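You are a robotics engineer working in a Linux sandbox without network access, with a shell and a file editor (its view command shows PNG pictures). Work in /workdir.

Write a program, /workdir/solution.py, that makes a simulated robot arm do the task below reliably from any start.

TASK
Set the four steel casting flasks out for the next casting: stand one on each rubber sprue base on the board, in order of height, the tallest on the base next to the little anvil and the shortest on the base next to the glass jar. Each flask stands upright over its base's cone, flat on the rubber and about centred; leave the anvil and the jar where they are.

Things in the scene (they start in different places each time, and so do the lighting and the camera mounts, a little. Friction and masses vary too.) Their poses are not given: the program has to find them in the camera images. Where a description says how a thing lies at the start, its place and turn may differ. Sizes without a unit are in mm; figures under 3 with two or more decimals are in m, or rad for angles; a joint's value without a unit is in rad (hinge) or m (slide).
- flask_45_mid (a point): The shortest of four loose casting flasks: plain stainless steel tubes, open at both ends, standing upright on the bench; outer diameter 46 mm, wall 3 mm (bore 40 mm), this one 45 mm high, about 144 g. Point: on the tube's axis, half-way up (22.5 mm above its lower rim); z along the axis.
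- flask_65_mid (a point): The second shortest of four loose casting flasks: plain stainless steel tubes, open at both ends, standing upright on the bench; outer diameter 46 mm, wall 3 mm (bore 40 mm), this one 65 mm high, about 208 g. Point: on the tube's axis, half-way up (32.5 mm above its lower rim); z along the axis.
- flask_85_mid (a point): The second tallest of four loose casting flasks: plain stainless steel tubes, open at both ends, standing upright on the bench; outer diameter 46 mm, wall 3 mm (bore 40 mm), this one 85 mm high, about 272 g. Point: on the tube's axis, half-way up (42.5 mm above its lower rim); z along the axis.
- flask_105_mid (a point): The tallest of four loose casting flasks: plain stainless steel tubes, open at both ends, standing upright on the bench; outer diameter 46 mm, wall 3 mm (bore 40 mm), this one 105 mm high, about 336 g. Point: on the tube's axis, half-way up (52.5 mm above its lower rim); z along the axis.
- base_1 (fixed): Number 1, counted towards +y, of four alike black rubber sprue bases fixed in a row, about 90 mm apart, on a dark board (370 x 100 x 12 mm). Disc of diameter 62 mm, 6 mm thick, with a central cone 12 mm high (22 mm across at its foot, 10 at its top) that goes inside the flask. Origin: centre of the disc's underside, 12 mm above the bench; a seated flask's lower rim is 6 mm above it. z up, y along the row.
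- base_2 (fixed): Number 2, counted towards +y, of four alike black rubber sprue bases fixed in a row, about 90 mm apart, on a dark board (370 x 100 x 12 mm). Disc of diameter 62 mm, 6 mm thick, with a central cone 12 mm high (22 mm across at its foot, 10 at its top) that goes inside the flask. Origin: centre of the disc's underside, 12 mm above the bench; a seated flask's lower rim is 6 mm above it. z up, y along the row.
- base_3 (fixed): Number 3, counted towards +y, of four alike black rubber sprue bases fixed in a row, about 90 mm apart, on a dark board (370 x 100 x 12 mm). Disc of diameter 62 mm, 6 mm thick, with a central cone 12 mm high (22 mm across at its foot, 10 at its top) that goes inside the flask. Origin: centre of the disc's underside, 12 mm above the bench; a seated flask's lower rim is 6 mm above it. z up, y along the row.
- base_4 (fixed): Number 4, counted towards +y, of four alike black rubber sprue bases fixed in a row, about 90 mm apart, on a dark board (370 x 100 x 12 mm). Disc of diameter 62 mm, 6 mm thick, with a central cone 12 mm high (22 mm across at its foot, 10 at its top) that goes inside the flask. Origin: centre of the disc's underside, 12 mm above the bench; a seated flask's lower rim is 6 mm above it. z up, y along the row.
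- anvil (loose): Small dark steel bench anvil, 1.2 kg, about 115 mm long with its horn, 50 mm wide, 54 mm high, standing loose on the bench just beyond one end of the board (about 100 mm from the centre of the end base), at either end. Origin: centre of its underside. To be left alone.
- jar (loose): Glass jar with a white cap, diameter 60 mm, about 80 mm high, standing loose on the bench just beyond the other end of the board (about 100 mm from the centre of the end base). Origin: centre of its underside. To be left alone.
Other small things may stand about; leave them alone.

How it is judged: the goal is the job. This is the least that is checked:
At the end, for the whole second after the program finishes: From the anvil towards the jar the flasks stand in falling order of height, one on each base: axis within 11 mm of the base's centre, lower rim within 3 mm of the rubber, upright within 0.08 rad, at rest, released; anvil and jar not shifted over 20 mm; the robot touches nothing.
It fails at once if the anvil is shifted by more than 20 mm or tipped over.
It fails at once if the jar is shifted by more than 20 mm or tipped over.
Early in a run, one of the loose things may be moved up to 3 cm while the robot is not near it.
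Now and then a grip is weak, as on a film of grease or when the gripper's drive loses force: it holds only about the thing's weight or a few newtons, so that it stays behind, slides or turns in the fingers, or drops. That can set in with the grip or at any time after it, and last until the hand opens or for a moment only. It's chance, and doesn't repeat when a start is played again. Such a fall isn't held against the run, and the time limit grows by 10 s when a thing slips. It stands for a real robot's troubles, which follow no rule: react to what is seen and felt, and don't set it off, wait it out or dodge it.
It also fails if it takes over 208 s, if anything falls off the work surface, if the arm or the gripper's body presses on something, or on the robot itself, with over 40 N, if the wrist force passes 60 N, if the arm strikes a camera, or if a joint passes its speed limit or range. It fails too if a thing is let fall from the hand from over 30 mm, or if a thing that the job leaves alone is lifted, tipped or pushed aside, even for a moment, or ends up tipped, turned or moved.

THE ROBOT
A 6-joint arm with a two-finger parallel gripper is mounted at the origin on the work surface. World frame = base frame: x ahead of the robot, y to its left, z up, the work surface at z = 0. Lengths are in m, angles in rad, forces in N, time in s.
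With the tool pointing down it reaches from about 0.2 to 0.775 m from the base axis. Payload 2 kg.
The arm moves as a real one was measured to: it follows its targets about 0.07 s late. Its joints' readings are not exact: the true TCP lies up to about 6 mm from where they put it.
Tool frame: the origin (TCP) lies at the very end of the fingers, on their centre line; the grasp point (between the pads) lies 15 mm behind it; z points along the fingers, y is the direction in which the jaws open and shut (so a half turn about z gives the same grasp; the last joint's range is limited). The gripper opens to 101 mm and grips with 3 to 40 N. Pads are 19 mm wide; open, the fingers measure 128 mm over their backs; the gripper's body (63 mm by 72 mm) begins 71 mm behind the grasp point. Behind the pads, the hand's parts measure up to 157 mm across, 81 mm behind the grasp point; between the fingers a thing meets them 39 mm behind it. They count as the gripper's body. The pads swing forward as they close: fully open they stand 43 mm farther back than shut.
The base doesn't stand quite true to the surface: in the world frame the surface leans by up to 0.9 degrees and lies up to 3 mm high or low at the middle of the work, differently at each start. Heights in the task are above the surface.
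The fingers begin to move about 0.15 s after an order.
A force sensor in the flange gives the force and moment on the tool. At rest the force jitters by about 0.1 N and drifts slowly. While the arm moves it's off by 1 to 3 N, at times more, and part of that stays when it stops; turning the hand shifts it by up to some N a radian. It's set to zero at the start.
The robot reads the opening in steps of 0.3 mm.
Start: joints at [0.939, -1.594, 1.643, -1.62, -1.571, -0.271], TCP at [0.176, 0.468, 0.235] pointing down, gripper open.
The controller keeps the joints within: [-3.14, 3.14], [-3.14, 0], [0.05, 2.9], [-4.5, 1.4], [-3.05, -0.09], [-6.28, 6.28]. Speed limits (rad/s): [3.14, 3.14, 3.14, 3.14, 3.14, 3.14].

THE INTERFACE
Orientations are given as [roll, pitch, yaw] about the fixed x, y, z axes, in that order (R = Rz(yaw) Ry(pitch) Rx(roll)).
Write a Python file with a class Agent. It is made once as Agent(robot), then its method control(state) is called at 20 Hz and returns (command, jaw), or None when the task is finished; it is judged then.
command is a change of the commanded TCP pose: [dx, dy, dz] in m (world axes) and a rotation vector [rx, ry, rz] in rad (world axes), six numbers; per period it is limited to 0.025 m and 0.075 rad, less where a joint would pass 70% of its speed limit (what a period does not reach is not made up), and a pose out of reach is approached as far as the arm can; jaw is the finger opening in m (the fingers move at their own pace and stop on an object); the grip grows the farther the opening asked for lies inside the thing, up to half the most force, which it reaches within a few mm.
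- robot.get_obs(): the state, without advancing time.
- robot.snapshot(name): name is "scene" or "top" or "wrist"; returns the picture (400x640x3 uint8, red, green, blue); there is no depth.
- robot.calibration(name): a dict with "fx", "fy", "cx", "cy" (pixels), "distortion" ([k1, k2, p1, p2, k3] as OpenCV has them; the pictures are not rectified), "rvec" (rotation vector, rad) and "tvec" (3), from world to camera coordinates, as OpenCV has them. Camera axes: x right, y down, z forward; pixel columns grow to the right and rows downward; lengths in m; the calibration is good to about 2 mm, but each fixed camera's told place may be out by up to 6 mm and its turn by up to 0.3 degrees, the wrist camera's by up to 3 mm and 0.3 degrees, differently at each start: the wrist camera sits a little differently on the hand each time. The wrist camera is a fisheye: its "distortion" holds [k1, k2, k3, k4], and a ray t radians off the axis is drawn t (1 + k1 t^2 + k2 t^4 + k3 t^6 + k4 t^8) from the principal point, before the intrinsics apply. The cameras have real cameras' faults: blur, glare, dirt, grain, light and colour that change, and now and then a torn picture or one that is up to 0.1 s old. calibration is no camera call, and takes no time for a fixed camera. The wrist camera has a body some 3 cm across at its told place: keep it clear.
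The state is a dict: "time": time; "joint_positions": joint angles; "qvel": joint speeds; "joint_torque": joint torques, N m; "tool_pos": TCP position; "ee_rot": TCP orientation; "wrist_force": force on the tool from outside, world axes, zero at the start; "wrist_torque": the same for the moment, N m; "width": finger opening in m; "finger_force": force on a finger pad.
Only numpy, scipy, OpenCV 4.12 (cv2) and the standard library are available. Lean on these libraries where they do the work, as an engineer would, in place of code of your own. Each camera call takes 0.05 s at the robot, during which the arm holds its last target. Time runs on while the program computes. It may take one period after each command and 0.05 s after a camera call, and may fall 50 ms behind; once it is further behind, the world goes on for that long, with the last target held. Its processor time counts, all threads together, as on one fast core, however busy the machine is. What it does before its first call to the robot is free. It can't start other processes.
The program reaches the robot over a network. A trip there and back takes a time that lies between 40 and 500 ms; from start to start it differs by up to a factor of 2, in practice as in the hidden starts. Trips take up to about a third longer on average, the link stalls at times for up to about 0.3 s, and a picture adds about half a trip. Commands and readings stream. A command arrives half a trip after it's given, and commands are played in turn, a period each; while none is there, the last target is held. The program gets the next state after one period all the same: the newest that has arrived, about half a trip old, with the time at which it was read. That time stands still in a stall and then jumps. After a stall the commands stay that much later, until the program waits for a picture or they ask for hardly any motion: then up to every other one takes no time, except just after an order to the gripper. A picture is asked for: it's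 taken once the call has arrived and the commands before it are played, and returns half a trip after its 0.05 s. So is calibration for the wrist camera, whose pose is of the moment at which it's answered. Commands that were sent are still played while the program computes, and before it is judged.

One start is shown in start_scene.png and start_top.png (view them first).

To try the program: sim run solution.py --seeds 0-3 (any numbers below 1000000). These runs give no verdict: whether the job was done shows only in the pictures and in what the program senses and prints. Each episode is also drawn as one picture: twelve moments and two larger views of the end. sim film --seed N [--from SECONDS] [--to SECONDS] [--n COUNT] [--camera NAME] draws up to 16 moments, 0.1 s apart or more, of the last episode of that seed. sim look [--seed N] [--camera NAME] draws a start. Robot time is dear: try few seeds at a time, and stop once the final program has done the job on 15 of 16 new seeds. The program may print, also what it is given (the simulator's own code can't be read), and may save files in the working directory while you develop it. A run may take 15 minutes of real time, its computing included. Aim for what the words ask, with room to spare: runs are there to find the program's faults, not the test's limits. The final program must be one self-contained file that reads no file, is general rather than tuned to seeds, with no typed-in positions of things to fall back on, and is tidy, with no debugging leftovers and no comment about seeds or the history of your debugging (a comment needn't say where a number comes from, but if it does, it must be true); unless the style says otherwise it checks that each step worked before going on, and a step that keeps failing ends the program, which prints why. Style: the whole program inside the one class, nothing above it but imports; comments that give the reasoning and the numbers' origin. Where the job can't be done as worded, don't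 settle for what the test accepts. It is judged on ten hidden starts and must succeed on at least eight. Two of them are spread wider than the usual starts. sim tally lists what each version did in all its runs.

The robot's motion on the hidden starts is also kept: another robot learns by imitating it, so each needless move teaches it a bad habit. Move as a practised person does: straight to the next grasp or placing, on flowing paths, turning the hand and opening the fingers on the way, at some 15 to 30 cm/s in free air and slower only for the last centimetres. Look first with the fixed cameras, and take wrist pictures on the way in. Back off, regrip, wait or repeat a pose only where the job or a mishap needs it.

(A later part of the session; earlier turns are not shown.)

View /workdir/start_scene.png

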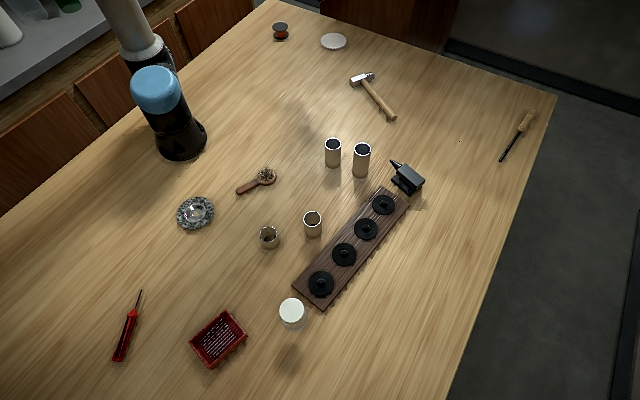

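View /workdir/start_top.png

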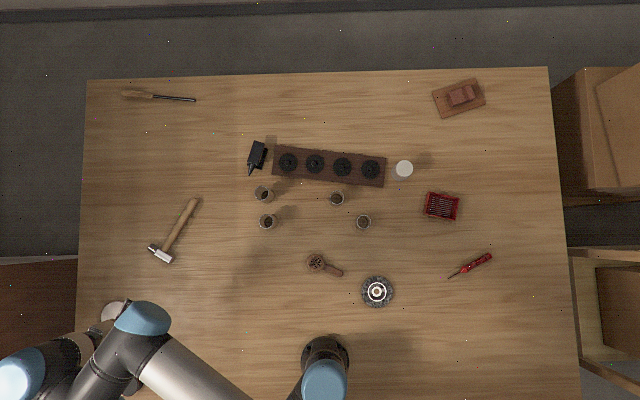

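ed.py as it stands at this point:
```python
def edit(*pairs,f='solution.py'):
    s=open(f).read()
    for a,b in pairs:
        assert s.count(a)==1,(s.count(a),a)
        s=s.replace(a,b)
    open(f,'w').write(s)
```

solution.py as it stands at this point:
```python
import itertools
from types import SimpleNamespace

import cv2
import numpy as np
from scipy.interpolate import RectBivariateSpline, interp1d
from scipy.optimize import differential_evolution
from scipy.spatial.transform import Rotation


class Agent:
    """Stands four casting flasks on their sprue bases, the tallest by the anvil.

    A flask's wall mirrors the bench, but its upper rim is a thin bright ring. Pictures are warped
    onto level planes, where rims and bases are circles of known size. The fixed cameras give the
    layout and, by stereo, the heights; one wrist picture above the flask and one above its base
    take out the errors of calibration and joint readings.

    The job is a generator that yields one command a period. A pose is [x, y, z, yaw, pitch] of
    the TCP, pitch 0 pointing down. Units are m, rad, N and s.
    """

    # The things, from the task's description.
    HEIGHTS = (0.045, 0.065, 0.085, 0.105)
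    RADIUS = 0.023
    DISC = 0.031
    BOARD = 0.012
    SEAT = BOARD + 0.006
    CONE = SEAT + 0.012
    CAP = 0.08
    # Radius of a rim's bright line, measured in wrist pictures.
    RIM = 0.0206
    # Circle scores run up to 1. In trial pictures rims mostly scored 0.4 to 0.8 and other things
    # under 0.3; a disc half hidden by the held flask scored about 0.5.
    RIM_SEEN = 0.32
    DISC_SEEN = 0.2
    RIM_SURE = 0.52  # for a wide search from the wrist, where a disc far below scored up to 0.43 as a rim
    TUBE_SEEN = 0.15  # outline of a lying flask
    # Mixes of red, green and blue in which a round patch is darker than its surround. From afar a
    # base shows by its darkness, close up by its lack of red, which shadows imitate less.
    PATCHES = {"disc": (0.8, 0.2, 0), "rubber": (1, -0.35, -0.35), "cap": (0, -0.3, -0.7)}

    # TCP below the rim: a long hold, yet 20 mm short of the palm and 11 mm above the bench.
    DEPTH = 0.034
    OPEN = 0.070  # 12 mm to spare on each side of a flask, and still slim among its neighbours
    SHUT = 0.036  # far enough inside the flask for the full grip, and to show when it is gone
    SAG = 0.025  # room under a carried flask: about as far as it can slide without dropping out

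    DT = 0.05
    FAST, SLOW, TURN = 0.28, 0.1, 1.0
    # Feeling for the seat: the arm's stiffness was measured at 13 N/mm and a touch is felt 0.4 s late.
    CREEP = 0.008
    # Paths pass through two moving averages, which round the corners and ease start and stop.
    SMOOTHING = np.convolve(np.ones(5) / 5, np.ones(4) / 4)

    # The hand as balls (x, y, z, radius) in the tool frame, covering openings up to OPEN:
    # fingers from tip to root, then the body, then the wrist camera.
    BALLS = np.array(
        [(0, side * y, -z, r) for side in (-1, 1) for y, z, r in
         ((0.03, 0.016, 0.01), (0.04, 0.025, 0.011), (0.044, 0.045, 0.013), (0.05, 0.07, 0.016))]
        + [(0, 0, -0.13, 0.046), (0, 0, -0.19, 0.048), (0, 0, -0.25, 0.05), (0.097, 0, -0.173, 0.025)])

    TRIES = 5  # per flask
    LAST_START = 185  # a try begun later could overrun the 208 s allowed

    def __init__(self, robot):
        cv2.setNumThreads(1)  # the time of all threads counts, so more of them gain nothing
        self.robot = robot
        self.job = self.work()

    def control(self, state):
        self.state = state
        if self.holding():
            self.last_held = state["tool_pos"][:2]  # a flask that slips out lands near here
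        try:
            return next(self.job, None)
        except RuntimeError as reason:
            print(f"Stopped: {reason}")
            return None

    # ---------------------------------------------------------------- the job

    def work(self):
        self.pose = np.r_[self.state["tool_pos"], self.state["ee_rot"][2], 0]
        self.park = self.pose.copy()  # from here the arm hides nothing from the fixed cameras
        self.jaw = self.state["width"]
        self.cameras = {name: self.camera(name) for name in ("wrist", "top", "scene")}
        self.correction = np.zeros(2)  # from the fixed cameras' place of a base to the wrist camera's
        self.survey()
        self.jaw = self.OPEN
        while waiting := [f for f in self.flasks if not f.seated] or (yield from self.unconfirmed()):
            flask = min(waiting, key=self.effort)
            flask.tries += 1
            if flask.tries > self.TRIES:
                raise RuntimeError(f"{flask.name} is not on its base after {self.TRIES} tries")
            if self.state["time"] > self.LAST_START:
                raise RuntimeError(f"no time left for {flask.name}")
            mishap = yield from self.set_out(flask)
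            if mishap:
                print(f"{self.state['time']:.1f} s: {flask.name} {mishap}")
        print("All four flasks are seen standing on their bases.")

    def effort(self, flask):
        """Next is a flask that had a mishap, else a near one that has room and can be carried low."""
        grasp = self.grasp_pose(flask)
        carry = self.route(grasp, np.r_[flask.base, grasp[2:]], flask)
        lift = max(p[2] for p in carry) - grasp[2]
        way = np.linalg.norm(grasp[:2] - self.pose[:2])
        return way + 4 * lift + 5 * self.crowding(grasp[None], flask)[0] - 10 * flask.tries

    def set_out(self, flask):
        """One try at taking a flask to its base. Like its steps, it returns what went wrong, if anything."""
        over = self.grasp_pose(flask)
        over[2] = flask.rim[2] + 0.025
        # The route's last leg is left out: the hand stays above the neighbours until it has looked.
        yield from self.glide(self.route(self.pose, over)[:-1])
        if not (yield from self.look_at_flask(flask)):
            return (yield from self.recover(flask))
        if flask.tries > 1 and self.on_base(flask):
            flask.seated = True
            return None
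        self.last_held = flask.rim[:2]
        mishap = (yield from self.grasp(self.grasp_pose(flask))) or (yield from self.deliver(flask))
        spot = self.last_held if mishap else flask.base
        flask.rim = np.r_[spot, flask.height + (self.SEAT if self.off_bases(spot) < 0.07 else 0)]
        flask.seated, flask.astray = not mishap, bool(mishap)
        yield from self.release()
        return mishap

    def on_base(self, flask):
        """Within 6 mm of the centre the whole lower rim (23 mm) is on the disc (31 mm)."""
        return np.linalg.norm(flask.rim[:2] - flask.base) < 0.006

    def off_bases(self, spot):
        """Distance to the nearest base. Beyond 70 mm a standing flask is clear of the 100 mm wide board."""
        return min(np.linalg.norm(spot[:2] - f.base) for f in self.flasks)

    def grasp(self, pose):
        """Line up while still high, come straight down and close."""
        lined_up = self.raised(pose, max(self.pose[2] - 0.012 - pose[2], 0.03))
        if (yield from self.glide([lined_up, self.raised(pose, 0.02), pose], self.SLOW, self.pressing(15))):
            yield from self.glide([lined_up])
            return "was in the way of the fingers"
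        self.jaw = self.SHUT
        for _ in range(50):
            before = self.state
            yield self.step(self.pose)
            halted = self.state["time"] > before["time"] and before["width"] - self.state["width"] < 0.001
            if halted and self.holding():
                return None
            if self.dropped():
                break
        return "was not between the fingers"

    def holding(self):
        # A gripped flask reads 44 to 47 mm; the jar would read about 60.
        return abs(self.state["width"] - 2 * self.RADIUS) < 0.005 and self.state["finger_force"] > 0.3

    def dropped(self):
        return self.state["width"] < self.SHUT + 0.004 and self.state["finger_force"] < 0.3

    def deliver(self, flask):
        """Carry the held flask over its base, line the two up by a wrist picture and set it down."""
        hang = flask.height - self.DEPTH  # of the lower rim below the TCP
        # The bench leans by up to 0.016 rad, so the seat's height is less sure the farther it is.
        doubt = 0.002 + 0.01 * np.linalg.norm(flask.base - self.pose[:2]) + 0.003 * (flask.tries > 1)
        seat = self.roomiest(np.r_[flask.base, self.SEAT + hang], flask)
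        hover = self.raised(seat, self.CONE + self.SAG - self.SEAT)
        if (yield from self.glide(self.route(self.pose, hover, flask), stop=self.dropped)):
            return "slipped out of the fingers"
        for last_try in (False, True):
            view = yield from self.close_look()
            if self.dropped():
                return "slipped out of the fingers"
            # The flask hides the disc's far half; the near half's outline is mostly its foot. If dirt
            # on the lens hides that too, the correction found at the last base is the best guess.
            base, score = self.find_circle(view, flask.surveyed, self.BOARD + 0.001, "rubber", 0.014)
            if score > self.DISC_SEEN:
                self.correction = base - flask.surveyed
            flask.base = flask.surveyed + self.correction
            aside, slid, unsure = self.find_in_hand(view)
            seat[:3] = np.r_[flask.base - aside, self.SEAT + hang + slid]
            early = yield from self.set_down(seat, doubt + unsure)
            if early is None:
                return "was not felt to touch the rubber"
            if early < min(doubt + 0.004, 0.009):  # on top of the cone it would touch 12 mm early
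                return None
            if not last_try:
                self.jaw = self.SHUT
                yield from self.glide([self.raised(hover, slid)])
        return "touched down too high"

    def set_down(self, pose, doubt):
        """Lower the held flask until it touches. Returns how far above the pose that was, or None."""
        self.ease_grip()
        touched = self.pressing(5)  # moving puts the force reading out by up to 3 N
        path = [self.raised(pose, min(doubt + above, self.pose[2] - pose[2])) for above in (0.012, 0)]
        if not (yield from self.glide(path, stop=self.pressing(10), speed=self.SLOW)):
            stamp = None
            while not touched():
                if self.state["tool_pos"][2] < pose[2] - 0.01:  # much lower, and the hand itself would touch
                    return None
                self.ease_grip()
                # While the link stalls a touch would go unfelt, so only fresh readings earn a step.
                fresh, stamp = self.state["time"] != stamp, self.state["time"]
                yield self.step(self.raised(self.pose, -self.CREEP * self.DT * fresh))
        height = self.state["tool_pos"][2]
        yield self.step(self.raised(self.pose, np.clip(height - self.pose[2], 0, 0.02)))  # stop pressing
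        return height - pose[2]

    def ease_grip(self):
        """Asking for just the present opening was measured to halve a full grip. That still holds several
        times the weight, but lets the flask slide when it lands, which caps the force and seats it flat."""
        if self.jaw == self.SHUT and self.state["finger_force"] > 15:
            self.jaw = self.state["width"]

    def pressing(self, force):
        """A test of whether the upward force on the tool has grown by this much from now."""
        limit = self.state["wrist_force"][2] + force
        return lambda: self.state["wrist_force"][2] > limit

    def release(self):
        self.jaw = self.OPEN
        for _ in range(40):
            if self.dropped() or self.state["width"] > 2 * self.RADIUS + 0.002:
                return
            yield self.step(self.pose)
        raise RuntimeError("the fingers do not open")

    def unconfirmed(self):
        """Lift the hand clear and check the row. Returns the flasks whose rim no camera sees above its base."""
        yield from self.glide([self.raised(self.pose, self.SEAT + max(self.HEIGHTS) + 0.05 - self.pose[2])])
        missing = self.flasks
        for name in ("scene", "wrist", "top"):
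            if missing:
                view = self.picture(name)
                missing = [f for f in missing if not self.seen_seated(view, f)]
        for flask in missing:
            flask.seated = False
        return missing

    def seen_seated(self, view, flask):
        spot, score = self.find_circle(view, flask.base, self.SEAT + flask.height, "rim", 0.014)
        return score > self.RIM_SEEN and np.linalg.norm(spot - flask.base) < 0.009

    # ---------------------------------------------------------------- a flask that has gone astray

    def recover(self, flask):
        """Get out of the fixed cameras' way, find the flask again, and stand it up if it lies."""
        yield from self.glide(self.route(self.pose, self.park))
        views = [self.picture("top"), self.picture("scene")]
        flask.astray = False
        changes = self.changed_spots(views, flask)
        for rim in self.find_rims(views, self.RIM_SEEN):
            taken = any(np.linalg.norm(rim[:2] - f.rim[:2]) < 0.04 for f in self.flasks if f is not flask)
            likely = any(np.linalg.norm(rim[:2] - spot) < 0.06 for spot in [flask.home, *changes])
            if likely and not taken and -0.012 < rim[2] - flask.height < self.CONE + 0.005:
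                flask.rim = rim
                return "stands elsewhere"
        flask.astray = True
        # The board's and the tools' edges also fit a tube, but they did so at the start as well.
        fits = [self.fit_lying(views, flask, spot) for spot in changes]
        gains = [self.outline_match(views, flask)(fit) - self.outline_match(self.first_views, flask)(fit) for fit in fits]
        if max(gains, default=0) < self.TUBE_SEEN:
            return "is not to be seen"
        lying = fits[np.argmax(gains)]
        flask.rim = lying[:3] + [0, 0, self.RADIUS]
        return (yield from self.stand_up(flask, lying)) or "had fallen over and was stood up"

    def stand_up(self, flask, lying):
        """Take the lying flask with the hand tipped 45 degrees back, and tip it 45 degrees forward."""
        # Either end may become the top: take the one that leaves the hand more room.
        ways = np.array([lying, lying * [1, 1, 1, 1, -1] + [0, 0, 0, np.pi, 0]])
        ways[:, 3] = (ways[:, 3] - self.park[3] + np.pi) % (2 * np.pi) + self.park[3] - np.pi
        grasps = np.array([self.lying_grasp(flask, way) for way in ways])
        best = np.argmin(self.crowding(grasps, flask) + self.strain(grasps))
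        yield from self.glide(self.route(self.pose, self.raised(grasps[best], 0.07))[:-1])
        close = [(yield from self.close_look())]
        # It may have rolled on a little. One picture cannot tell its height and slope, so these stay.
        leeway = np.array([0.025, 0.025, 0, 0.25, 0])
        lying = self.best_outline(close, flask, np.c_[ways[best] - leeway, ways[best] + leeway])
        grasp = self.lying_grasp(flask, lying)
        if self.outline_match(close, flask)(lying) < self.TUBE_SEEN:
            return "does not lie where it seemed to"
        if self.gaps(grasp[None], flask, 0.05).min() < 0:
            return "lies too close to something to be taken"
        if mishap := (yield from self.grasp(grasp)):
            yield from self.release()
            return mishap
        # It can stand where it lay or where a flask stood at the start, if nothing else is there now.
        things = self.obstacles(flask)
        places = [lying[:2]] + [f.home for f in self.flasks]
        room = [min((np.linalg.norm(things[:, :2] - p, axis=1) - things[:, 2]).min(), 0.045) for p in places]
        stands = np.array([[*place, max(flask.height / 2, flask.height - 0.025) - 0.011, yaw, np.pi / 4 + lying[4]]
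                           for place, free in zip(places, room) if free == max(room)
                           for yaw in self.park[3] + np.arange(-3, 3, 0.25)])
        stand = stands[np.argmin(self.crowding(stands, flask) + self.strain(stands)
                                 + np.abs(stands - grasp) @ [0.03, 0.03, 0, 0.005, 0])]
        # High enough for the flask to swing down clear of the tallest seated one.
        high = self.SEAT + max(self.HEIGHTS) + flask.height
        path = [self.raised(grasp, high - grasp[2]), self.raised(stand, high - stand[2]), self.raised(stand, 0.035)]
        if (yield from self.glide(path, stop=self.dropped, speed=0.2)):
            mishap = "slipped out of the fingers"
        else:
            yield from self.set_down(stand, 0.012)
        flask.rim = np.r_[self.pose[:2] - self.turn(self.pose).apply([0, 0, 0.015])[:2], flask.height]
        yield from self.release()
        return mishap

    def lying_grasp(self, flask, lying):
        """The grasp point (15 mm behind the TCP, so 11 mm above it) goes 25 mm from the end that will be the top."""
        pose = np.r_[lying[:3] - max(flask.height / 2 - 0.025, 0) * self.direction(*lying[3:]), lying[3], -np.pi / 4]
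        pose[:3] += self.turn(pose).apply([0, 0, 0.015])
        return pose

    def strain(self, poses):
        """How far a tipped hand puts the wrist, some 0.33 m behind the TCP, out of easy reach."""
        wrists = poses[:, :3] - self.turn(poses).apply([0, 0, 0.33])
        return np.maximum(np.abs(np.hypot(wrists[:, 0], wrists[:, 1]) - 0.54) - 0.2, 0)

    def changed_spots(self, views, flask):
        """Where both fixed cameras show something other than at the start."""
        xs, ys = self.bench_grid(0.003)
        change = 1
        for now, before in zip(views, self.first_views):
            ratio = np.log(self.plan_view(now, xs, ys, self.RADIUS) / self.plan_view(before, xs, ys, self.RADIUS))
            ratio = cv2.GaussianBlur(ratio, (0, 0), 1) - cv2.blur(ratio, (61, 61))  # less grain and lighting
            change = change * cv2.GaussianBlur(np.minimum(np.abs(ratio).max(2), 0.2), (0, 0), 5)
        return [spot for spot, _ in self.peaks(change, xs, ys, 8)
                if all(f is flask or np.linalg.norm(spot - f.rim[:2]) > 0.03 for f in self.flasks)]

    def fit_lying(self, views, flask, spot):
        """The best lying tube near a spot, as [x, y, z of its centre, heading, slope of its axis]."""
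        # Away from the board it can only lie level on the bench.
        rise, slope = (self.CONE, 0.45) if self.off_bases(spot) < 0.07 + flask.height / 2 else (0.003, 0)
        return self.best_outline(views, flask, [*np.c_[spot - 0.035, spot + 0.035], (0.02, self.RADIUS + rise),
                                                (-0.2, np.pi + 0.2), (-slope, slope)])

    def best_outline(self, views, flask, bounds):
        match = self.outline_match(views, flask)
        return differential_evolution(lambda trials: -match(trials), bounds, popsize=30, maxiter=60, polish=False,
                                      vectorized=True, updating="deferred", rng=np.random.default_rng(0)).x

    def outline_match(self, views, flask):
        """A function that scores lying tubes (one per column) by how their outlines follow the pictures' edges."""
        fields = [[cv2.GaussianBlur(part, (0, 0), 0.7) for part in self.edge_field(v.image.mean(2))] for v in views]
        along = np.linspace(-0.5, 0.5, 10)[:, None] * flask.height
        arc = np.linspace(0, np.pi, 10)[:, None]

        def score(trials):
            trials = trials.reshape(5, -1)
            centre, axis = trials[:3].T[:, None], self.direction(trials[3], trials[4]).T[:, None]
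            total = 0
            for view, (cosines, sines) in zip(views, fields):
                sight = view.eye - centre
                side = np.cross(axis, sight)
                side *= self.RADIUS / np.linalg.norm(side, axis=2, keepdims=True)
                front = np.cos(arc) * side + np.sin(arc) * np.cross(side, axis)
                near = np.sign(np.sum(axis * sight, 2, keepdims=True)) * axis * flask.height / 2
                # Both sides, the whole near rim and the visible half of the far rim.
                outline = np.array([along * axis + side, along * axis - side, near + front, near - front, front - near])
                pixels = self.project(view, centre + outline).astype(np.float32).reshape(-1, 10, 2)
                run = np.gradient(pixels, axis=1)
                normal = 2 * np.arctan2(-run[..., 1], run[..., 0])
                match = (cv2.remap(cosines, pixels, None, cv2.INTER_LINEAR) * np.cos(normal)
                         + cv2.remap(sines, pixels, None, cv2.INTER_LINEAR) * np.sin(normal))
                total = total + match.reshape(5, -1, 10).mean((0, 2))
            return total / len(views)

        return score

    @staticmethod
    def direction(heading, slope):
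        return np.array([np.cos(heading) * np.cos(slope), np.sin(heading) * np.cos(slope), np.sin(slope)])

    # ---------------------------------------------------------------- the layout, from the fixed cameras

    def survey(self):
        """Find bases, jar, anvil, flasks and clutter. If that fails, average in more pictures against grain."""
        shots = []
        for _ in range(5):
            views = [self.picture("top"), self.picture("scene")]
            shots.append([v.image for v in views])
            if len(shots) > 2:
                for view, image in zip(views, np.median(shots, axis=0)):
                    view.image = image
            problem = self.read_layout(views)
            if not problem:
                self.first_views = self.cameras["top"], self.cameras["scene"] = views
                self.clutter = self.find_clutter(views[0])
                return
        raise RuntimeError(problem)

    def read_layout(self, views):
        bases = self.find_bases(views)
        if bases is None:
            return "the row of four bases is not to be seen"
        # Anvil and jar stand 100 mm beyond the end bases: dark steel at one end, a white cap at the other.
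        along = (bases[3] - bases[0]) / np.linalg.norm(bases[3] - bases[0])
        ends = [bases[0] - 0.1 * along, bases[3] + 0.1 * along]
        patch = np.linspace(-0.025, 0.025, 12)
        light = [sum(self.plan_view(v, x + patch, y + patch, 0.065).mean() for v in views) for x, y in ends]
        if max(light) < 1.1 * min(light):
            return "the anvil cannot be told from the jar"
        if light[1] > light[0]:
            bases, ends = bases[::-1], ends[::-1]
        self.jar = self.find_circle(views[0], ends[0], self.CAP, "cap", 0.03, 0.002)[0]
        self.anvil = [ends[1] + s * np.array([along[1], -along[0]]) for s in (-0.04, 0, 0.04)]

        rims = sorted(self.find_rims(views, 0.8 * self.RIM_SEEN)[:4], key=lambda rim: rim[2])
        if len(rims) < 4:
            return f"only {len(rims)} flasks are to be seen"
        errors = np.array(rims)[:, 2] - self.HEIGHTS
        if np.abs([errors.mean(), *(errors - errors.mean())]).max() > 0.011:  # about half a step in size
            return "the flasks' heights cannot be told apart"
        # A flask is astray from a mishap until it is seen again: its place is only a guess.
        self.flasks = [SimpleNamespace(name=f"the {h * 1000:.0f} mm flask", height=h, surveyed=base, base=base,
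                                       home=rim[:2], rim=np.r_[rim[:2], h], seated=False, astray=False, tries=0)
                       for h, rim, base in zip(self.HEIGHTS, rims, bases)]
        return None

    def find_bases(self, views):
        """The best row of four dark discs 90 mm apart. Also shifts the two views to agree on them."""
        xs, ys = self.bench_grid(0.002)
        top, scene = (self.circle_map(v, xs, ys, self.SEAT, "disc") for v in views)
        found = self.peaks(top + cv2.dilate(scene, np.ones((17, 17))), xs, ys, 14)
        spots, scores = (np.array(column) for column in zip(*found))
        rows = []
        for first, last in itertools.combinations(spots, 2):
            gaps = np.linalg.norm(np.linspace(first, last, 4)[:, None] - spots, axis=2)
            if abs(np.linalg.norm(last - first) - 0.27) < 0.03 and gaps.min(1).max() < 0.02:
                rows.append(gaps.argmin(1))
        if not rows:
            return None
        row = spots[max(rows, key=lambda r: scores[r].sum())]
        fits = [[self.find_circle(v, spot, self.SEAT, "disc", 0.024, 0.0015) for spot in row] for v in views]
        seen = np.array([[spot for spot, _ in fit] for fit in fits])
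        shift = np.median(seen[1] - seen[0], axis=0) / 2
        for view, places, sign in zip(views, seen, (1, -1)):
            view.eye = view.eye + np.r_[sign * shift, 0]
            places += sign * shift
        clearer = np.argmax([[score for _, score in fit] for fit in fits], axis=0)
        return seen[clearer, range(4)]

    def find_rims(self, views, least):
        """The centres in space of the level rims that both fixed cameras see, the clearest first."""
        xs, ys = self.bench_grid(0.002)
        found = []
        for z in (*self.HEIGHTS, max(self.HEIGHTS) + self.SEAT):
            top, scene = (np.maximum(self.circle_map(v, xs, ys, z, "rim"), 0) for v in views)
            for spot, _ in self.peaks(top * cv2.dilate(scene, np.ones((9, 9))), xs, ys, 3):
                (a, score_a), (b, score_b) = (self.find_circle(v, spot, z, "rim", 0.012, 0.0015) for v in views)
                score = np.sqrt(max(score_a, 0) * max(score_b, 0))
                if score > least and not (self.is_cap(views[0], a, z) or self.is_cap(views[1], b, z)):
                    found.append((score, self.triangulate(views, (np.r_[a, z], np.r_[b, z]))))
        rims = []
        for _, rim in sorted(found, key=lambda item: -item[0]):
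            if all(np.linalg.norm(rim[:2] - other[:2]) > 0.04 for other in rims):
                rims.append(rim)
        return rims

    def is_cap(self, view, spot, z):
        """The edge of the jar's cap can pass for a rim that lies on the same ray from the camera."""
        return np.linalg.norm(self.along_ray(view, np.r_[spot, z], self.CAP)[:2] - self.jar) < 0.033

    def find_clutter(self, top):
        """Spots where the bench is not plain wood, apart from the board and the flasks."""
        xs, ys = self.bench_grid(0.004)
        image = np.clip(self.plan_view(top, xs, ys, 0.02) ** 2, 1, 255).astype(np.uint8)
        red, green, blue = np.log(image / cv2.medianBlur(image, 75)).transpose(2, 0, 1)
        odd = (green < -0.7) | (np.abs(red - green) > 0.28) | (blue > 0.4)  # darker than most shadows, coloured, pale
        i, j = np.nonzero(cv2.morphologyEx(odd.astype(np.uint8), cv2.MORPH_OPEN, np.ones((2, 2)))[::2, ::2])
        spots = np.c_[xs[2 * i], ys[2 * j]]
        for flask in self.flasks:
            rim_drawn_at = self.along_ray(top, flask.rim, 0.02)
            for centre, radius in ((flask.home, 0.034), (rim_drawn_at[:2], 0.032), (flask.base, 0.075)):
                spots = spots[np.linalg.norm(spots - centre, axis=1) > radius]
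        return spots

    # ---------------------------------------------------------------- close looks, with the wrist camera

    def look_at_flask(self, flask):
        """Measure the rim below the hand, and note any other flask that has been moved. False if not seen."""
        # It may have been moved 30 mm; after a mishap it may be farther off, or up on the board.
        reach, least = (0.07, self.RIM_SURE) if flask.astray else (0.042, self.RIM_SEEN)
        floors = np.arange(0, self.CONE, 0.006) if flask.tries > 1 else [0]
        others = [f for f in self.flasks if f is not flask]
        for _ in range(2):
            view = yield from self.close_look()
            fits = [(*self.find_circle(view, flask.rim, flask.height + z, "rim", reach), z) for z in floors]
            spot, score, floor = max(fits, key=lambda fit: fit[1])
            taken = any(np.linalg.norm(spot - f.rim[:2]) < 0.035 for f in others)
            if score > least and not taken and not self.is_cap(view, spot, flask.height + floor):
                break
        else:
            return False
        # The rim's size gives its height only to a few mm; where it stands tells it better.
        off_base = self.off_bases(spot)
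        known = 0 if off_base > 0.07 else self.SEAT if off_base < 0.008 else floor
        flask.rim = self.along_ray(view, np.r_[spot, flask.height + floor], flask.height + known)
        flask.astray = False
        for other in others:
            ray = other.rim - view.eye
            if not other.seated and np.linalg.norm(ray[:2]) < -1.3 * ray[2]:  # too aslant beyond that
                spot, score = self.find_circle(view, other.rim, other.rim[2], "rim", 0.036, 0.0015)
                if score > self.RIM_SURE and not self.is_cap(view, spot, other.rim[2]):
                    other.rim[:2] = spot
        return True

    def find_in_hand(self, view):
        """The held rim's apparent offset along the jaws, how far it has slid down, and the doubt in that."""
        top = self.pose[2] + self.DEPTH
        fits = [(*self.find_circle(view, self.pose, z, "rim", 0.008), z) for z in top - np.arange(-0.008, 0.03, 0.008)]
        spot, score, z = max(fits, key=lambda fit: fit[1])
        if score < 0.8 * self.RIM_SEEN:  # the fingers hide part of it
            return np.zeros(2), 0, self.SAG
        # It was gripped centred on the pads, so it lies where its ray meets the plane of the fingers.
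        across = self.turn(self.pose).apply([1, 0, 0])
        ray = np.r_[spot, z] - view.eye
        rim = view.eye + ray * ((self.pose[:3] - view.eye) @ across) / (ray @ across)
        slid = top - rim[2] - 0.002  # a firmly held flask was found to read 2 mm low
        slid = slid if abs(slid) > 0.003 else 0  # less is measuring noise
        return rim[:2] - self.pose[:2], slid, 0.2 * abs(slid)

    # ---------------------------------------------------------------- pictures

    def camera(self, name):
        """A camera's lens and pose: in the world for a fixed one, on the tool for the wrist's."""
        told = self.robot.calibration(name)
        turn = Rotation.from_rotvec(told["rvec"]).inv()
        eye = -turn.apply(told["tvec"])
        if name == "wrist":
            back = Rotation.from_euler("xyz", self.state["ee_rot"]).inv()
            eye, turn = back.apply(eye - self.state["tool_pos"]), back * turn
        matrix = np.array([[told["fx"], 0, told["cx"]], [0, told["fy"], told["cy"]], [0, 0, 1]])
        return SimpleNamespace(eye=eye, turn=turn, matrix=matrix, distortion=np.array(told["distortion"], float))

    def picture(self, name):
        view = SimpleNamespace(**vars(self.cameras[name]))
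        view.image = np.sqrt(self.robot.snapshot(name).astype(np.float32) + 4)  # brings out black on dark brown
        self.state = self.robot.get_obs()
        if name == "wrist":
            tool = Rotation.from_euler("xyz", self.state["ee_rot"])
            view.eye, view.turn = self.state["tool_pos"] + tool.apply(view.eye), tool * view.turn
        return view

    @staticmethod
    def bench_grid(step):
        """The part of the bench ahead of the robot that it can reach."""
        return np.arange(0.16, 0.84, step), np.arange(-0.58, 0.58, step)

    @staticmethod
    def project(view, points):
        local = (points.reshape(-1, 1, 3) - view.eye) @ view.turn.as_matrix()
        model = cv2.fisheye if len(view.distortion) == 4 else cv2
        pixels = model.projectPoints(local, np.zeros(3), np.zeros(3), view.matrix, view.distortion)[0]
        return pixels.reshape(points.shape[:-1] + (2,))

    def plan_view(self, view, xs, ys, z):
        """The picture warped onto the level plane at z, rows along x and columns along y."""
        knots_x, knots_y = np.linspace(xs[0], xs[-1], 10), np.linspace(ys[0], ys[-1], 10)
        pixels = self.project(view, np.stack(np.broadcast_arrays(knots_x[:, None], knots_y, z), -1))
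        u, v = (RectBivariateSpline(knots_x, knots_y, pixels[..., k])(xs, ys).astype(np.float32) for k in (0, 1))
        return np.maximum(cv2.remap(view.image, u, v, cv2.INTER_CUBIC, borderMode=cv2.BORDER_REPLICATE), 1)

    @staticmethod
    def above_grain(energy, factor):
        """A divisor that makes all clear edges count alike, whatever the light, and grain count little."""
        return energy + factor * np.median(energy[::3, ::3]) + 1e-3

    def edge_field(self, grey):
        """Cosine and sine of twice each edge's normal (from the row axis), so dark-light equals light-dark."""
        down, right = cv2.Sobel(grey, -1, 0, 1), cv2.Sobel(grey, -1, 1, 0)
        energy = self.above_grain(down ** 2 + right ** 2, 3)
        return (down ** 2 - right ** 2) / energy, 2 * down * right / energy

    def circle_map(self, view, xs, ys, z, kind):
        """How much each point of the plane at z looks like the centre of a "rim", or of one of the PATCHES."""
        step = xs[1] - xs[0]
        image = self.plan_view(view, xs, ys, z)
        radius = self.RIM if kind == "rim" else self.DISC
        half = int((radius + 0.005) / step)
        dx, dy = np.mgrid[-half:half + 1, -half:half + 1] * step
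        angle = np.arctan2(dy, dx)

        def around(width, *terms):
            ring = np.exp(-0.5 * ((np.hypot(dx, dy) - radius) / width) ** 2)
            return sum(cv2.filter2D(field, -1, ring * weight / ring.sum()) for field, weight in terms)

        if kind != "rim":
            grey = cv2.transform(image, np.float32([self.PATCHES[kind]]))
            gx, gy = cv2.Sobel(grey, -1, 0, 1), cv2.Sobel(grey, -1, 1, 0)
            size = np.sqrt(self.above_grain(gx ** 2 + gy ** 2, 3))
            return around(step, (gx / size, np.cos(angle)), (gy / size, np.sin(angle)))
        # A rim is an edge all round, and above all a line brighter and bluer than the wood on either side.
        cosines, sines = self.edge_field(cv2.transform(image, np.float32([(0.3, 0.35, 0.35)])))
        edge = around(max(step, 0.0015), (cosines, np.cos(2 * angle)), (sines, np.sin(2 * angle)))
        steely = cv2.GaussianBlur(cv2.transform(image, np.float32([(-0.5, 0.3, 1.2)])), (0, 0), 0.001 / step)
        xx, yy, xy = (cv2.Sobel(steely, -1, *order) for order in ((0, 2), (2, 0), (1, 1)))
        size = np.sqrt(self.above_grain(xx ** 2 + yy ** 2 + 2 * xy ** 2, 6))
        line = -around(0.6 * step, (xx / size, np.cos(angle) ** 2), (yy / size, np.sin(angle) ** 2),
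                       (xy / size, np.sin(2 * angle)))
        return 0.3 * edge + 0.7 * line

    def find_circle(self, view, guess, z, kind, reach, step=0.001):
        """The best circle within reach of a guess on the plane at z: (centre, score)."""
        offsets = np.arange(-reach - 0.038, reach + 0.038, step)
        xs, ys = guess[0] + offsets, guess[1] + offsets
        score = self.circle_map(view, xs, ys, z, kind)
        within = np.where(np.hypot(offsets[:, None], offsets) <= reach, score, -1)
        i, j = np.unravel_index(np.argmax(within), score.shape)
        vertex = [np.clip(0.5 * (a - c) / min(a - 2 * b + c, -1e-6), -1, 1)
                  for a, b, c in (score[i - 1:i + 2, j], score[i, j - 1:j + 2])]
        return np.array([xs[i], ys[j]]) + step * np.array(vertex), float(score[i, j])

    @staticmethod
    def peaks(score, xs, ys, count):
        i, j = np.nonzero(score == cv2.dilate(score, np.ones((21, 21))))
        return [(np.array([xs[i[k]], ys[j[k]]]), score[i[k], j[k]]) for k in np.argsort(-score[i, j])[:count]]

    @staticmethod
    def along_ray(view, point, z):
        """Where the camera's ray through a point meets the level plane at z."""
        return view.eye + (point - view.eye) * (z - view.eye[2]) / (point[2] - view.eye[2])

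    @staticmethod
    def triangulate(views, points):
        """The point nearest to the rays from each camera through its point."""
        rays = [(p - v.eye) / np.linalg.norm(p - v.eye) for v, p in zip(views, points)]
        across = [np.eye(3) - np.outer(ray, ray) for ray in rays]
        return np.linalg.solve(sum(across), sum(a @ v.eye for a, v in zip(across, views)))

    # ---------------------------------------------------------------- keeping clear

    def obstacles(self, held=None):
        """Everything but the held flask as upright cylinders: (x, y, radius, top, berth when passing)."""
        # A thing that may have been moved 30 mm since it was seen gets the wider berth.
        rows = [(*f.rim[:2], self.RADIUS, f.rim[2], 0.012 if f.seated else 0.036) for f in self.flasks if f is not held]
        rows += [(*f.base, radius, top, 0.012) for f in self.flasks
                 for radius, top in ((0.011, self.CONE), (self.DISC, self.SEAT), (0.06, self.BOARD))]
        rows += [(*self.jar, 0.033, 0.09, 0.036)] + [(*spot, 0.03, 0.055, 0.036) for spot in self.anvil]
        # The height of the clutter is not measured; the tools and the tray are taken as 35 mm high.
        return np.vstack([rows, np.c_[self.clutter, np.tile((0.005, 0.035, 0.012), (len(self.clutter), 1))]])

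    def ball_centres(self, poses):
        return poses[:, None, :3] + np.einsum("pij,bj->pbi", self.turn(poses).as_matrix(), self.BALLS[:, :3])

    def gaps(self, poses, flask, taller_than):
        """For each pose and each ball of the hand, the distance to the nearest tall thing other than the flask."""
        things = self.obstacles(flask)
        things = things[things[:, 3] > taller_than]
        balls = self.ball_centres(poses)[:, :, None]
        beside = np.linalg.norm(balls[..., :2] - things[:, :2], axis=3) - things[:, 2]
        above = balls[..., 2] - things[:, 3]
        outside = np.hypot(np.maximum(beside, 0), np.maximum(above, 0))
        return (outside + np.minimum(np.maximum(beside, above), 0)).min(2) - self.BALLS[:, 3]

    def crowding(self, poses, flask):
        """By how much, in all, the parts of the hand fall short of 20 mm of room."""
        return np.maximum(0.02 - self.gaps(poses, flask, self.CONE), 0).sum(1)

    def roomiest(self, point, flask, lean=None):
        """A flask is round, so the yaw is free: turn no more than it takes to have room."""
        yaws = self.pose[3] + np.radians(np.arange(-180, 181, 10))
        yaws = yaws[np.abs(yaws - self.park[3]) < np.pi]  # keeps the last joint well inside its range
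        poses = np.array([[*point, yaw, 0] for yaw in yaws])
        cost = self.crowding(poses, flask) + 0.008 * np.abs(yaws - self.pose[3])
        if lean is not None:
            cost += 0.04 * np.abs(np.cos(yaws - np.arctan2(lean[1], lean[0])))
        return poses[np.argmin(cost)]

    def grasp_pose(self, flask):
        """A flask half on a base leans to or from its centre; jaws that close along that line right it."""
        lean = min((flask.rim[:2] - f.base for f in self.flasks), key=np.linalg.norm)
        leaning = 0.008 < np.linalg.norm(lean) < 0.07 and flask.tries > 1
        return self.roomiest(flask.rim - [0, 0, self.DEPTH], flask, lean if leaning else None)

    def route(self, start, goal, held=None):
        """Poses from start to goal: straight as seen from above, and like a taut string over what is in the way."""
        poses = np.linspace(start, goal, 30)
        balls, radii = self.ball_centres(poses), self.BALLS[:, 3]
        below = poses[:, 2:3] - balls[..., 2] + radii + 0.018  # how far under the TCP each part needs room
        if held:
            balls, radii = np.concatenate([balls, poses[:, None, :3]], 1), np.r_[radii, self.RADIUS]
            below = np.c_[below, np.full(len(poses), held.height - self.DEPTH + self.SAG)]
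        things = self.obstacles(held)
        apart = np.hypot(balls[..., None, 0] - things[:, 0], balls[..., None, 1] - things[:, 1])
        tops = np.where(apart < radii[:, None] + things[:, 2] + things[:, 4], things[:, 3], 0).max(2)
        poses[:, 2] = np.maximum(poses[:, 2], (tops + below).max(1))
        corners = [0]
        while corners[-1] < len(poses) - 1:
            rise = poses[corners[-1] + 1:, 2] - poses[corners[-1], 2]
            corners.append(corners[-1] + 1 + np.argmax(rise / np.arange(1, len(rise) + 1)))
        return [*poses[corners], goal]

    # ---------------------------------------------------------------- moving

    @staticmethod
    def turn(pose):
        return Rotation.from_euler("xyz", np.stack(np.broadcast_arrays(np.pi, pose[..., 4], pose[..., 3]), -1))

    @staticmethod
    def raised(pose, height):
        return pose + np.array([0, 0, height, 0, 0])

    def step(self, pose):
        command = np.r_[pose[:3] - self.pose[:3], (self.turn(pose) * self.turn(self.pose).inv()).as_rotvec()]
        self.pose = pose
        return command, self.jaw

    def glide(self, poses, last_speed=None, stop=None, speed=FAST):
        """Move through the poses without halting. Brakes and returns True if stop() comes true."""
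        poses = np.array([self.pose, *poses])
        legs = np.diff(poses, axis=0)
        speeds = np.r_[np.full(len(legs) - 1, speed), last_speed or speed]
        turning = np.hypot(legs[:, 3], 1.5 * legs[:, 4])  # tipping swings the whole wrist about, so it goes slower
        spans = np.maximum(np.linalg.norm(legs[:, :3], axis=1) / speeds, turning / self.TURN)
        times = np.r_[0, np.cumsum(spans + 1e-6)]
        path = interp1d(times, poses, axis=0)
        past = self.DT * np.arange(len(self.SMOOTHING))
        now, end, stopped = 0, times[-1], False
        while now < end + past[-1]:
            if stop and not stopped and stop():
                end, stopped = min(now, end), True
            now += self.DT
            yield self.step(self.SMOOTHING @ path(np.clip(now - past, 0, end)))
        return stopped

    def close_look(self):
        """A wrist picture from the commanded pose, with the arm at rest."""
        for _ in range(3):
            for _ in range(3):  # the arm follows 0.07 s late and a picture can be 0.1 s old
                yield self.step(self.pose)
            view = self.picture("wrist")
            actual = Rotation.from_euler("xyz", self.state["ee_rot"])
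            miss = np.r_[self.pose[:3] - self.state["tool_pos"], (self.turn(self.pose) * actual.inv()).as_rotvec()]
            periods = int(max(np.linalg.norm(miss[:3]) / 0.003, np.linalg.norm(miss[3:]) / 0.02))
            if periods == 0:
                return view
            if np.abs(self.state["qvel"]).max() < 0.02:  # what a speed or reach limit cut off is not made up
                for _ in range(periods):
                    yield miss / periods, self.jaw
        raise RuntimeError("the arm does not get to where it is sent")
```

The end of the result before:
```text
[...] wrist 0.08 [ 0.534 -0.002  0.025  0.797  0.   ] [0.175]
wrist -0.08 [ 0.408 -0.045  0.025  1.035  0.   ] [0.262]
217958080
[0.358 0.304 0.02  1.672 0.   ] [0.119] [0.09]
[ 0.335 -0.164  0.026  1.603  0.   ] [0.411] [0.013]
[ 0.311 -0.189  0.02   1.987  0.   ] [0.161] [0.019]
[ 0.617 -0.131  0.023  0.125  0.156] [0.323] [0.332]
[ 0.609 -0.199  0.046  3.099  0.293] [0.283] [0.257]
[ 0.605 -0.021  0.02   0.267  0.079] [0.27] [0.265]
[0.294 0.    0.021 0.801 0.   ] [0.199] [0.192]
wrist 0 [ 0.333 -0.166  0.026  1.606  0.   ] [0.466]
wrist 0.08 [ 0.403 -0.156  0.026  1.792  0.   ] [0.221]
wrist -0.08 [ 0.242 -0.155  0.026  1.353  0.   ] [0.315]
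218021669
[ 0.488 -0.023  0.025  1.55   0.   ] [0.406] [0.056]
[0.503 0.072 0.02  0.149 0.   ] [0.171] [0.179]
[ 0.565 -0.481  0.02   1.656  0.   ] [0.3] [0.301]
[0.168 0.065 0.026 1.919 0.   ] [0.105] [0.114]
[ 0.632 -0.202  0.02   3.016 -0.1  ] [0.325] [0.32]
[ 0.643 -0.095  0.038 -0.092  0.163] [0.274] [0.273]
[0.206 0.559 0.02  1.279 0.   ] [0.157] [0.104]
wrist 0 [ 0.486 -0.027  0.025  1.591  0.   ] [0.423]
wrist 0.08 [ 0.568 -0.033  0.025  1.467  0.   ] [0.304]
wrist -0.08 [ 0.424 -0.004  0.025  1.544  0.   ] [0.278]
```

```bash
cd /workdir; python3 - <<'E'
from ed import edit
edit(
('''        # The board's and the tools' edges also fit a tube, but they did so at the start as well.
        fits = [self.fit_lying(views, flask, spot) for spot in changes]
''','''        fits = [self.fit_lying(views, flask, spot) for spot in changes]
        fits = [fit for fit in fits if not self.taken(fit, flask)]
        # The board's and the tools' edges also fit a tube, but they did so at the start as well.
'''),
('''            taken = any(np.linalg.norm(rim[:2] - f.rim[:2]) < 0.04 for f in self.flasks if f is not flask)
''',''),
('likely and not taken and','likely and not self.taken(rim, flask) and'),
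('''            taken = any(np.linalg.norm(spot - f.rim[:2]) < 0.035 for f in others)
''',''),
('least and not taken and','least and not self.taken(spot, flask) and'),
('''        others = [f for f in self.flasks if f is not flask]
''',''),
('''        for other in others:
''','''        for other in (f for f in self.flasks if f is not flask and not f.seated):
'''),
('if not other.seated and np','if np'),
(''' in self.peaks(change, xs, ys, 8)
                if all(f is flask or np.linalg.norm(spot - f.rim[:2]) > 0.03 for f in self.flasks)]
''',''' in self.peaks(change, xs, ys, 10) if not self.taken(spot, flask)]

    def taken(self, spot, flask):
        """Whether another flask stands too near this spot for this one to be there."""
        return any(np.linalg.norm(spot[:2] - f.rim[:2]) < 0.04 for f in self.flasks if f is not flask)
'''),
('max(gains, default=0) < self.TUBE_SEEN','max(gains, default=0) < 0.6 * self.TUBE_SEEN'),
('TUBE_SEEN = 0.15  # outline of a lying flask','TUBE_SEEN = 0.28  # the outline of a lying flask scored about 0.4'),
)
E
cat solution.py harness.txt drop.txt > dev.py; sim run dev.py --seeds 7-9 | grep -v 'drawn\|rim z[0-9]*3 '; sim run dev.py --seeds 12-15 | grep -v 'rim z\|drawn'
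```

```text
seed 7: ran (69.25 s, 3.49 s of it while the program computed)
  peaks (forces smoothed over 0.04 s; joint_speed as a share of its limit): {'wrist_N': 48.89, 'joint_speed': 0.52}
  printed:
       5.3 rim z85 [-0.5  0.4] 0.73
       8.4 rubber z13 [-0.6  0.3] 0.59  hand [-1.4  0.5  0.   0. ]  touch -0.1 doubt 3.3 yaw 1.21
       12.7 rim z65 [-0.5  1.3] 0.78
       16.2 rubber z13 [-1.3 -0.4] 0.63  hand [ 0.2 -0.1  0.   0. ]  touch 1.7 doubt 4.5 yaw 1.21
       20.3 rim z105 [ 4.7 -0.2] 0.67
    DROP the 105 mm flask -25
    23.8 s: the 105 mm flask slipped out of the fingers
       25.2 rim z105 [ 44.5 -13.3] 0.83
       25.2 rim z111 [ 44.4 -10.4] 0.76
       25.2 rim z117 [44.2 -7.6] 0.51
       25.2 rim z129 [ 51.8 -38.6] 0.25
       26.0 rim z105 [ 44.5 -13.2] 0.84
       26.0 rim z111 [ 44.4 -10.3] 0.77
       26.0 rim z117 [44.2 -7.6] 0.51
       26.0 rim z129 [ 51.8 -38.6] 0.25
       lying 2 [ 0.481  0.061  0.026  0.639  0.     0.404 -0.013]
       lying 2 [ 0.469  0.011  0.026  1.938  0.     0.157 -0.024]
       lying 1 [0.501 0.079 0.026 3.729 0.    0.359 0.024]
      touch 27.7 doubt 12.0 yaw 3.96
    43.6 s: the 105 mm flask had fallen over and was stood up
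       46.0 rim z105 [31.9 36.9] 0.77
       46.0 rim z111 [28.9 33.7] 0.80
       46.0 rim z117 [26.  30.7] 0.63
       46.0 rim z129 [21.9 22.7] 0.27
       50.1 rubber z13 [-1.6 -0.3] 0.52  hand [-0.4  0.3  0.   0. ]  touch -2.3 doubt 7.8 yaw 3.96
       54.8 rim z45 [-5.5 -4.8] 0.77
    DROP the 45 mm flask -10
    57.9 s: the 45 mm flask slipped out of the fingers
       59.9 rim z45 [27.2 26.6] 0.78
       59.9 rim z51 [24.3 23.8] 0.75
       59.9 rim z57 [21.4 21. ] 0.51
       59.9 rim z69 [28.3 44.1] 0.22
       64.1 rubber z13 [ 0.1 -0.1] 0.47  hand [-0.4  0.4  0.   0. ]  touch 3.5 doubt 7.7 yaw 3.96
    All four flasks are seen standing on their bases.
    LOG data/r_219261243.pkl
seed 8: ran (111.71 s, 6.09 s of it while the program computed)
  peaks (forces smoothed over 0.04 s; joint_speed as a share of its limit): {'wrist_N': 34.74, 'joint_speed': 0.55}
  printed:
       5.2 rim z85 [-6.9  4.5] 0.45
    DROP the 85 mm flask -18
    9.4 s: the 85 mm flask slipped out of the fingers
       11.0 rim z85 [-33.8 -20.5] 0.20
       11.0 rim z91 [-39.  -19.3] 0.22
       11.0 rim z97 [ -9.8 -46.3] 0.21
       11.0 rim z109 [-28.6 -62.1] 0.22
       12.2 rim z85 [-34.3 -20.5] 0.21
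       12.2 rim z91 [-39.  -19.3] 0.21
       12.2 rim z97 [ -9.8 -46.3] 0.20
       12.2 rim z109 [-28.6 -62.1] 0.22
       lying 2 [0.495 0.11  0.025 3.148 0.    0.363 0.044]
       lying 1 [0.49  0.117 0.025 3.139 0.    0.427 0.038]
      touch 0.7 doubt 12.0 yaw 2.71
    32.3 s: the 85 mm flask had fallen over and was stood up
       35.0 rim z85 [ 1.9 -0.1] 0.73
       35.0 rim z91 [-0.9  1.2] 0.63
       35.0 rim z97 [-3.9  2.4] 0.30
       35.0 rim z109 [  0.1 -47.9] 0.22
       38.7 rubber z13 [-8.1  4.6] 0.57  hand [0.8 1.7 0.  0. ]  touch -0.8 doubt 6.3 yaw 2.71
       44.0 rim z45 [-8.6  4.3] 0.74
    47.0 s: the 45 mm flask slipped out of the fingers
       49.2 rim z45 [ 9.9 21.8] 0.75
       49.2 rim z51 [ 7.5 23.2] 0.61
       49.2 rim z57 [ 5.  24.7] 0.30
       49.2 rim z69 [ 14.8 -47.9] 0.27
       53.5 rubber z13 [-8.1  6.4] 0.64  hand [-0.5 -0.6  0.   0. ]  touch -1.1 doubt 7.4 yaw 2.41
       59.9 rim z105 [7.7 9.4] 0.65
    DROP the 105 mm flask -10
    63.9 s: the 105 mm flask slipped out of the fingers
       65.9 rim z105 [42.4 20.9] 0.24
       65.9 rim z111 [38.9 23.2] 0.24
       65.9 rim z117 [ 52.8 -12.5] 0.23
       65.9 rim z129 [ 47.7 -49.5] 0.29
       67.0 rim z105 [42.4 20.9] 0.23
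       67.0 rim z111 [38.9 23.1] 0.24
       67.0 rim z117 [ 52.8 -12.6] 0.24
       67.0 rim z129 [ 47.7 -49.3] 0.29
       lying 2 [0.397 0.192 0.026 0.745 0.    0.309 0.005]
       lying 1 [0.376 0.214 0.026 3.868 0.    0.354 0.02 ]
      touch 14.3 doubt 12.0 yaw 2.71
    86.1 s: the 105 mm flask had fallen over and was stood up
       88.8 rim z105 [ 39.3 -21.1] 0.60
       88.8 rim z111 [ 35.7 -19.2] 0.47
       88.8 rim z117 [ 33.  -17.1] 0.23
       88.8 rim z129 [42.9  7. ] 0.23
       93.4 rubber z13 [-7.5  4.1] 0.62  hand [-0.4 -0.8  0.   0. ]  touch -1.5 doubt 7.9 yaw 2.71
       99.4 rim z65 [-8.2  3.9] 0.73
       104.5 rubber z13 [-7.9  5.8] 0.59  hand [-0.5 -0.5  0.   0. ]  touch -1.5 doubt 6.6 yaw 2.36
    All four flasks are seen standing on their bases.
    LOG data/r_219337813.pkl
seed 9: ran (130.47 s, 12.45 s of it while the program computed)
  peaks (forces smoothed over 0.04 s; joint_speed as a share of its limit): {'wrist_N': 32.26, 'joint_speed': 0.64}
  printed:
       4.6 rim z105 [-2.4  0.6] 0.73
    DROP the 105 mm flask -35
    9.4 s: the 105 mm flask slipped out of the fingers
       11.3 rim z105 [ 23.  -23.4] 0.36
       11.3 rim z111 [ 39.8 -33.5] 0.23
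       11.3 rim z117 [ 37.6 -30.1] 0.23
       11.3 rim z129 [ 10.8 -67.9] 0.21
       12.4 rim z105 [16.6 36.8] 0.36
       12.4 rim z111 [ 39.7 -33.6] 0.23
       12.4 rim z117 [ 37.5 -30.1] 0.23
       12.4 rim z129 [ 22. -65.] 0.19
       lying 2 [ 0.334 -0.163  0.026  1.612  0.     0.399  0.013]
       lying 2 [ 0.318 -0.185  0.02   1.86   0.     0.167  0.028]
       lying 1 [ 0.333 -0.166  0.026  1.613  0.     0.461  0.015]
      touch 1.2 doubt 12.0 yaw 1.46
    32.5 s: the 105 mm flask had fallen over and was stood up
       35.1 rim z105 [2.2 0. ] 0.78
       35.1 rim z111 [2.6 2.9] 0.75
       35.1 rim z117 [3.1 5.7] 0.48
       35.1 rim z129 [ -7.8 -67. ] 0.26
       39.5 rubber z13 [-1.6  1. ] 0.61  hand [ 2.  -0.2  0.   0. ]  touch -3.7 doubt 7.9 yaw 1.46
       44.8 rim z85 [ 3.7 -2. ] 0.80
    DROP the 85 mm flask -8
    48.3 s: the 85 mm flask slipped out of the fingers
       49.9 rim z85 [67.6 -3. ] 0.30
       49.9 rim z91 [65.9 -0.6] 0.28
       49.9 rim z97 [64.2  1.7] 0.24
       49.9 rim z109 [-14.9  22.4] 0.19
       50.9 rim z85 [67.7 -3. ] 0.28
       50.9 rim z91 [66.  -0.7] 0.28
       50.9 rim z97 [64.2  1.8] 0.24
       50.9 rim z109 [-18.9  20.9] 0.20
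       lying 2 [ 0.494 -0.055  0.026  0.12   0.     0.295  0.048]
       lying 2 [ 0.494 -0.055  0.026  3.271  0.     0.295  0.046]
       lying 2 [ 0.483 -0.089  0.021  0.016  0.     0.228  0.042]
       lying 1 [ 0.489 -0.056  0.026  3.284  0.     0.344  0.022]
    61.3 s: the 85 mm flask lies too close to something to be taken
       63.8 rim z85 [-47.2  20.4] 0.22
       63.8 rim z91 [47.  30.5] 0.21
       63.8 rim z97 [-49.   19.9] 0.20
       63.8 rim z109 [-45.  -16.8] 0.25
       64.8 rim z85 [49.1 26.5] 0.23
       64.8 rim z91 [46.9 30.9] 0.22
       64.8 rim z97 [40.7 28.8] 0.21
       64.8 rim z109 [-44.4 -16.3] 0.24
       lying 2 [ 0.494 -0.055  0.026  3.273  0.     0.3    0.046]
       lying 2 [ 0.494 -0.055  0.026  3.275  0.     0.301  0.046]
       lying 1 [ 0.49  -0.056  0.026  3.281  0.     0.369  0.025]
    75.5 s: the 85 mm flask lies too close to something to be taken
       78.1 rim z85 [-47.3  20.2] 0.21
       78.1 rim z91 [-26.2  21.6] 0.20
       78.1 rim z97 [-49.  20.] 0.20
       78.1 rim z109 [28.3 25.2] 0.25
       79.1 rim z85 [49.  26.5] 0.23
       79.1 rim z91 [46.8 30.8] 0.21
       79.1 rim z97 [40.9 28.8] 0.22
       79.1 rim z109 [-44.8 -16.9] 0.24
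       lying 2 [ 0.494 -0.055  0.026  0.132  0.     0.324  0.046]
       lying 2 [ 0.494 -0.055  0.026  3.277  0.     0.324  0.045]
       lying 1 [ 0.489 -0.056  0.026  3.313  0.     0.336  0.023]
      touch -0.7 doubt 12.0 yaw 3.71
    99.1 s: the 85 mm flask had fallen over and was stood up
       101.7 rim z85 [0.4 2.7] 0.82
       101.7 rim z91 [-2.1  1.2] 0.74
       101.7 rim z97 [-4.6 -0.3] 0.35
       101.7 rim z109 [57.3 36.2] 0.23
       105.3 rubber z13 [-7.2 -2. ] 0.51  hand [-1.6  1.8  0.   0. ]  touch -1.7 doubt 6.4 yaw 3.88
       110.5 rim z45 [2.4 1.8] 0.81
       114.1 rubber z13 [-7.5 -1.3] 0.54  hand [-1.7  1.3  0.   0. ]  touch -1.6 doubt 3.3 yaw 4.06
       119.8 rim z65 [-2.9 -3.7] 0.84
       124.2 rubber z13 [-9.  -5.8] 0.40  hand [-1.8  1.4  0.   0. ]  touch -2.9 doubt 5.4 yaw 4.06
    All four flasks are seen standing on their bases.
    LOG data/r_219351225.pkl
3 run
seed 12: stopped at 17.06 s: the force at the wrist passed 60 N (17.06 s, 0.79 s of it while the program computed)
  peaks (forces smoothed over 0.04 s; joint_speed as a share of its limit): {'wrist_N': 63.23, 'joint_speed': 0.29}
  printed:
       9.1 rubber z13 [-2.9  0.8] 0.56  hand [ 1.1 -0.4  0.   0. ]  touch 5.5 doubt 7.1 yaw 1.21
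    DROP the 105 mm flask -13
       16.3 rubber z13 [-2.8  1.3] 0.55  hand [ 0.7 -0.3  3.4  0.7]
seed 13: stopped at 21.24 s: the force at the wrist passed 60 N (21.24 s, 3.51 s of it while the program computed)
  peaks (forces smoothed over 0.04 s; joint_speed as a share of its limit): {'wrist_N': 61.14, 'joint_speed': 0.31}
  printed:
    DROP the 65 mm flask -14
    8.3 s: the 65 mm flask slipped out of the fingers
       lying 2 [ 0.643 -0.005  0.02   3.06   0.214  0.31   0.047]
       lying 1 [ 0.623 -0.007  0.02  -0.288 -0.214  0.333 -0.014]
seed 14: ran (78.93 s, 3.32 s of it while the program computed)
  peaks (forces smoothed over 0.04 s; joint_speed as a share of its limit): {'wrist_N': 28.08, 'joint_speed': 0.33}
  printed:
       9.5 rubber z13 [ 1.9 -5.2] 0.55  hand [ 1.4 -0.5  0.   0. ]  touch 2.6 doubt 5.3 yaw 1.21
    DROP the 45 mm flask -20
    18.2 s: the 45 mm flask slipped out of the fingers
       24.4 rubber z13 [ 0.4 -5.3] 0.46  hand [ 1.1 -0.4  0.   0. ]  touch 1.3 doubt 6.9 yaw 1.21
    DROP the 65 mm flask -11
    33.2 s: the 65 mm flask slipped out of the fingers
       lying 2 [ 0.558 -0.115  0.026  0.177  0.     0.295 -0.008]
       lying 1 [ 0.556 -0.125  0.026  0.115  0.     0.421 -0.002]
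      touch 6.0 doubt 12.0 yaw 0.71
    55.8 s: the 65 mm flask had fallen over and was stood up
       62.2 rubber z13 [ 0.3 -5.8] 0.44  hand [ 0.2 -0.2  0.   0. ]  touch 0.3 doubt 6.2 yaw 0.71
       72.0 rubber z13 [ 1.7 -5.2] 0.47  hand [ 0.5 -0.4  0.   0. ]  touch -0.5 doubt 5.4 yaw 0.88
    All four flasks are seen standing on their bases.
    LOG data/r_219449071.pkl
seed 15: ran (55.85 s, 1.12 s of it while the program computed)
  peaks (forces smoothed over 0.04 s; joint_speed as a share of its limit): {'wrist_N': 24.79, 'joint_speed': 0.34}
  printed:
    DROP the 45 mm flask -13
    9.7 s: the 45 mm flask slipped out of the fingers
       15.3 rubber z13 [-4.1  1.6] 0.57  hand [-1.6  0.   0.   0. ]  touch 0.8 doubt 5.1 yaw 1.56
    DROP the 85 mm flask -6
    24.0 s: the 85 mm flask slipped out of the fingers
       29.4 rubber z13 [-3.8  2.4] 0.66  hand [-2.5  0.   0.   0. ]  touch 0.7 doubt 5.9 yaw 1.56
       39.1 rubber z13 [-2.7  3.5] 0.53  hand [-1.3  1.2  0.   0. ]  touch 3.4 doubt 5.2 yaw 0.86
       49.1 rubber z13 [-2.2  3.2] 0.61  hand [-1.7  1.4  0.   0. ]  touch -5.3 doubt 7.0 yaw 0.86
    All four flasks are seen standing on their bases.
    LOG data/r_219426870.pkl
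4 run
```

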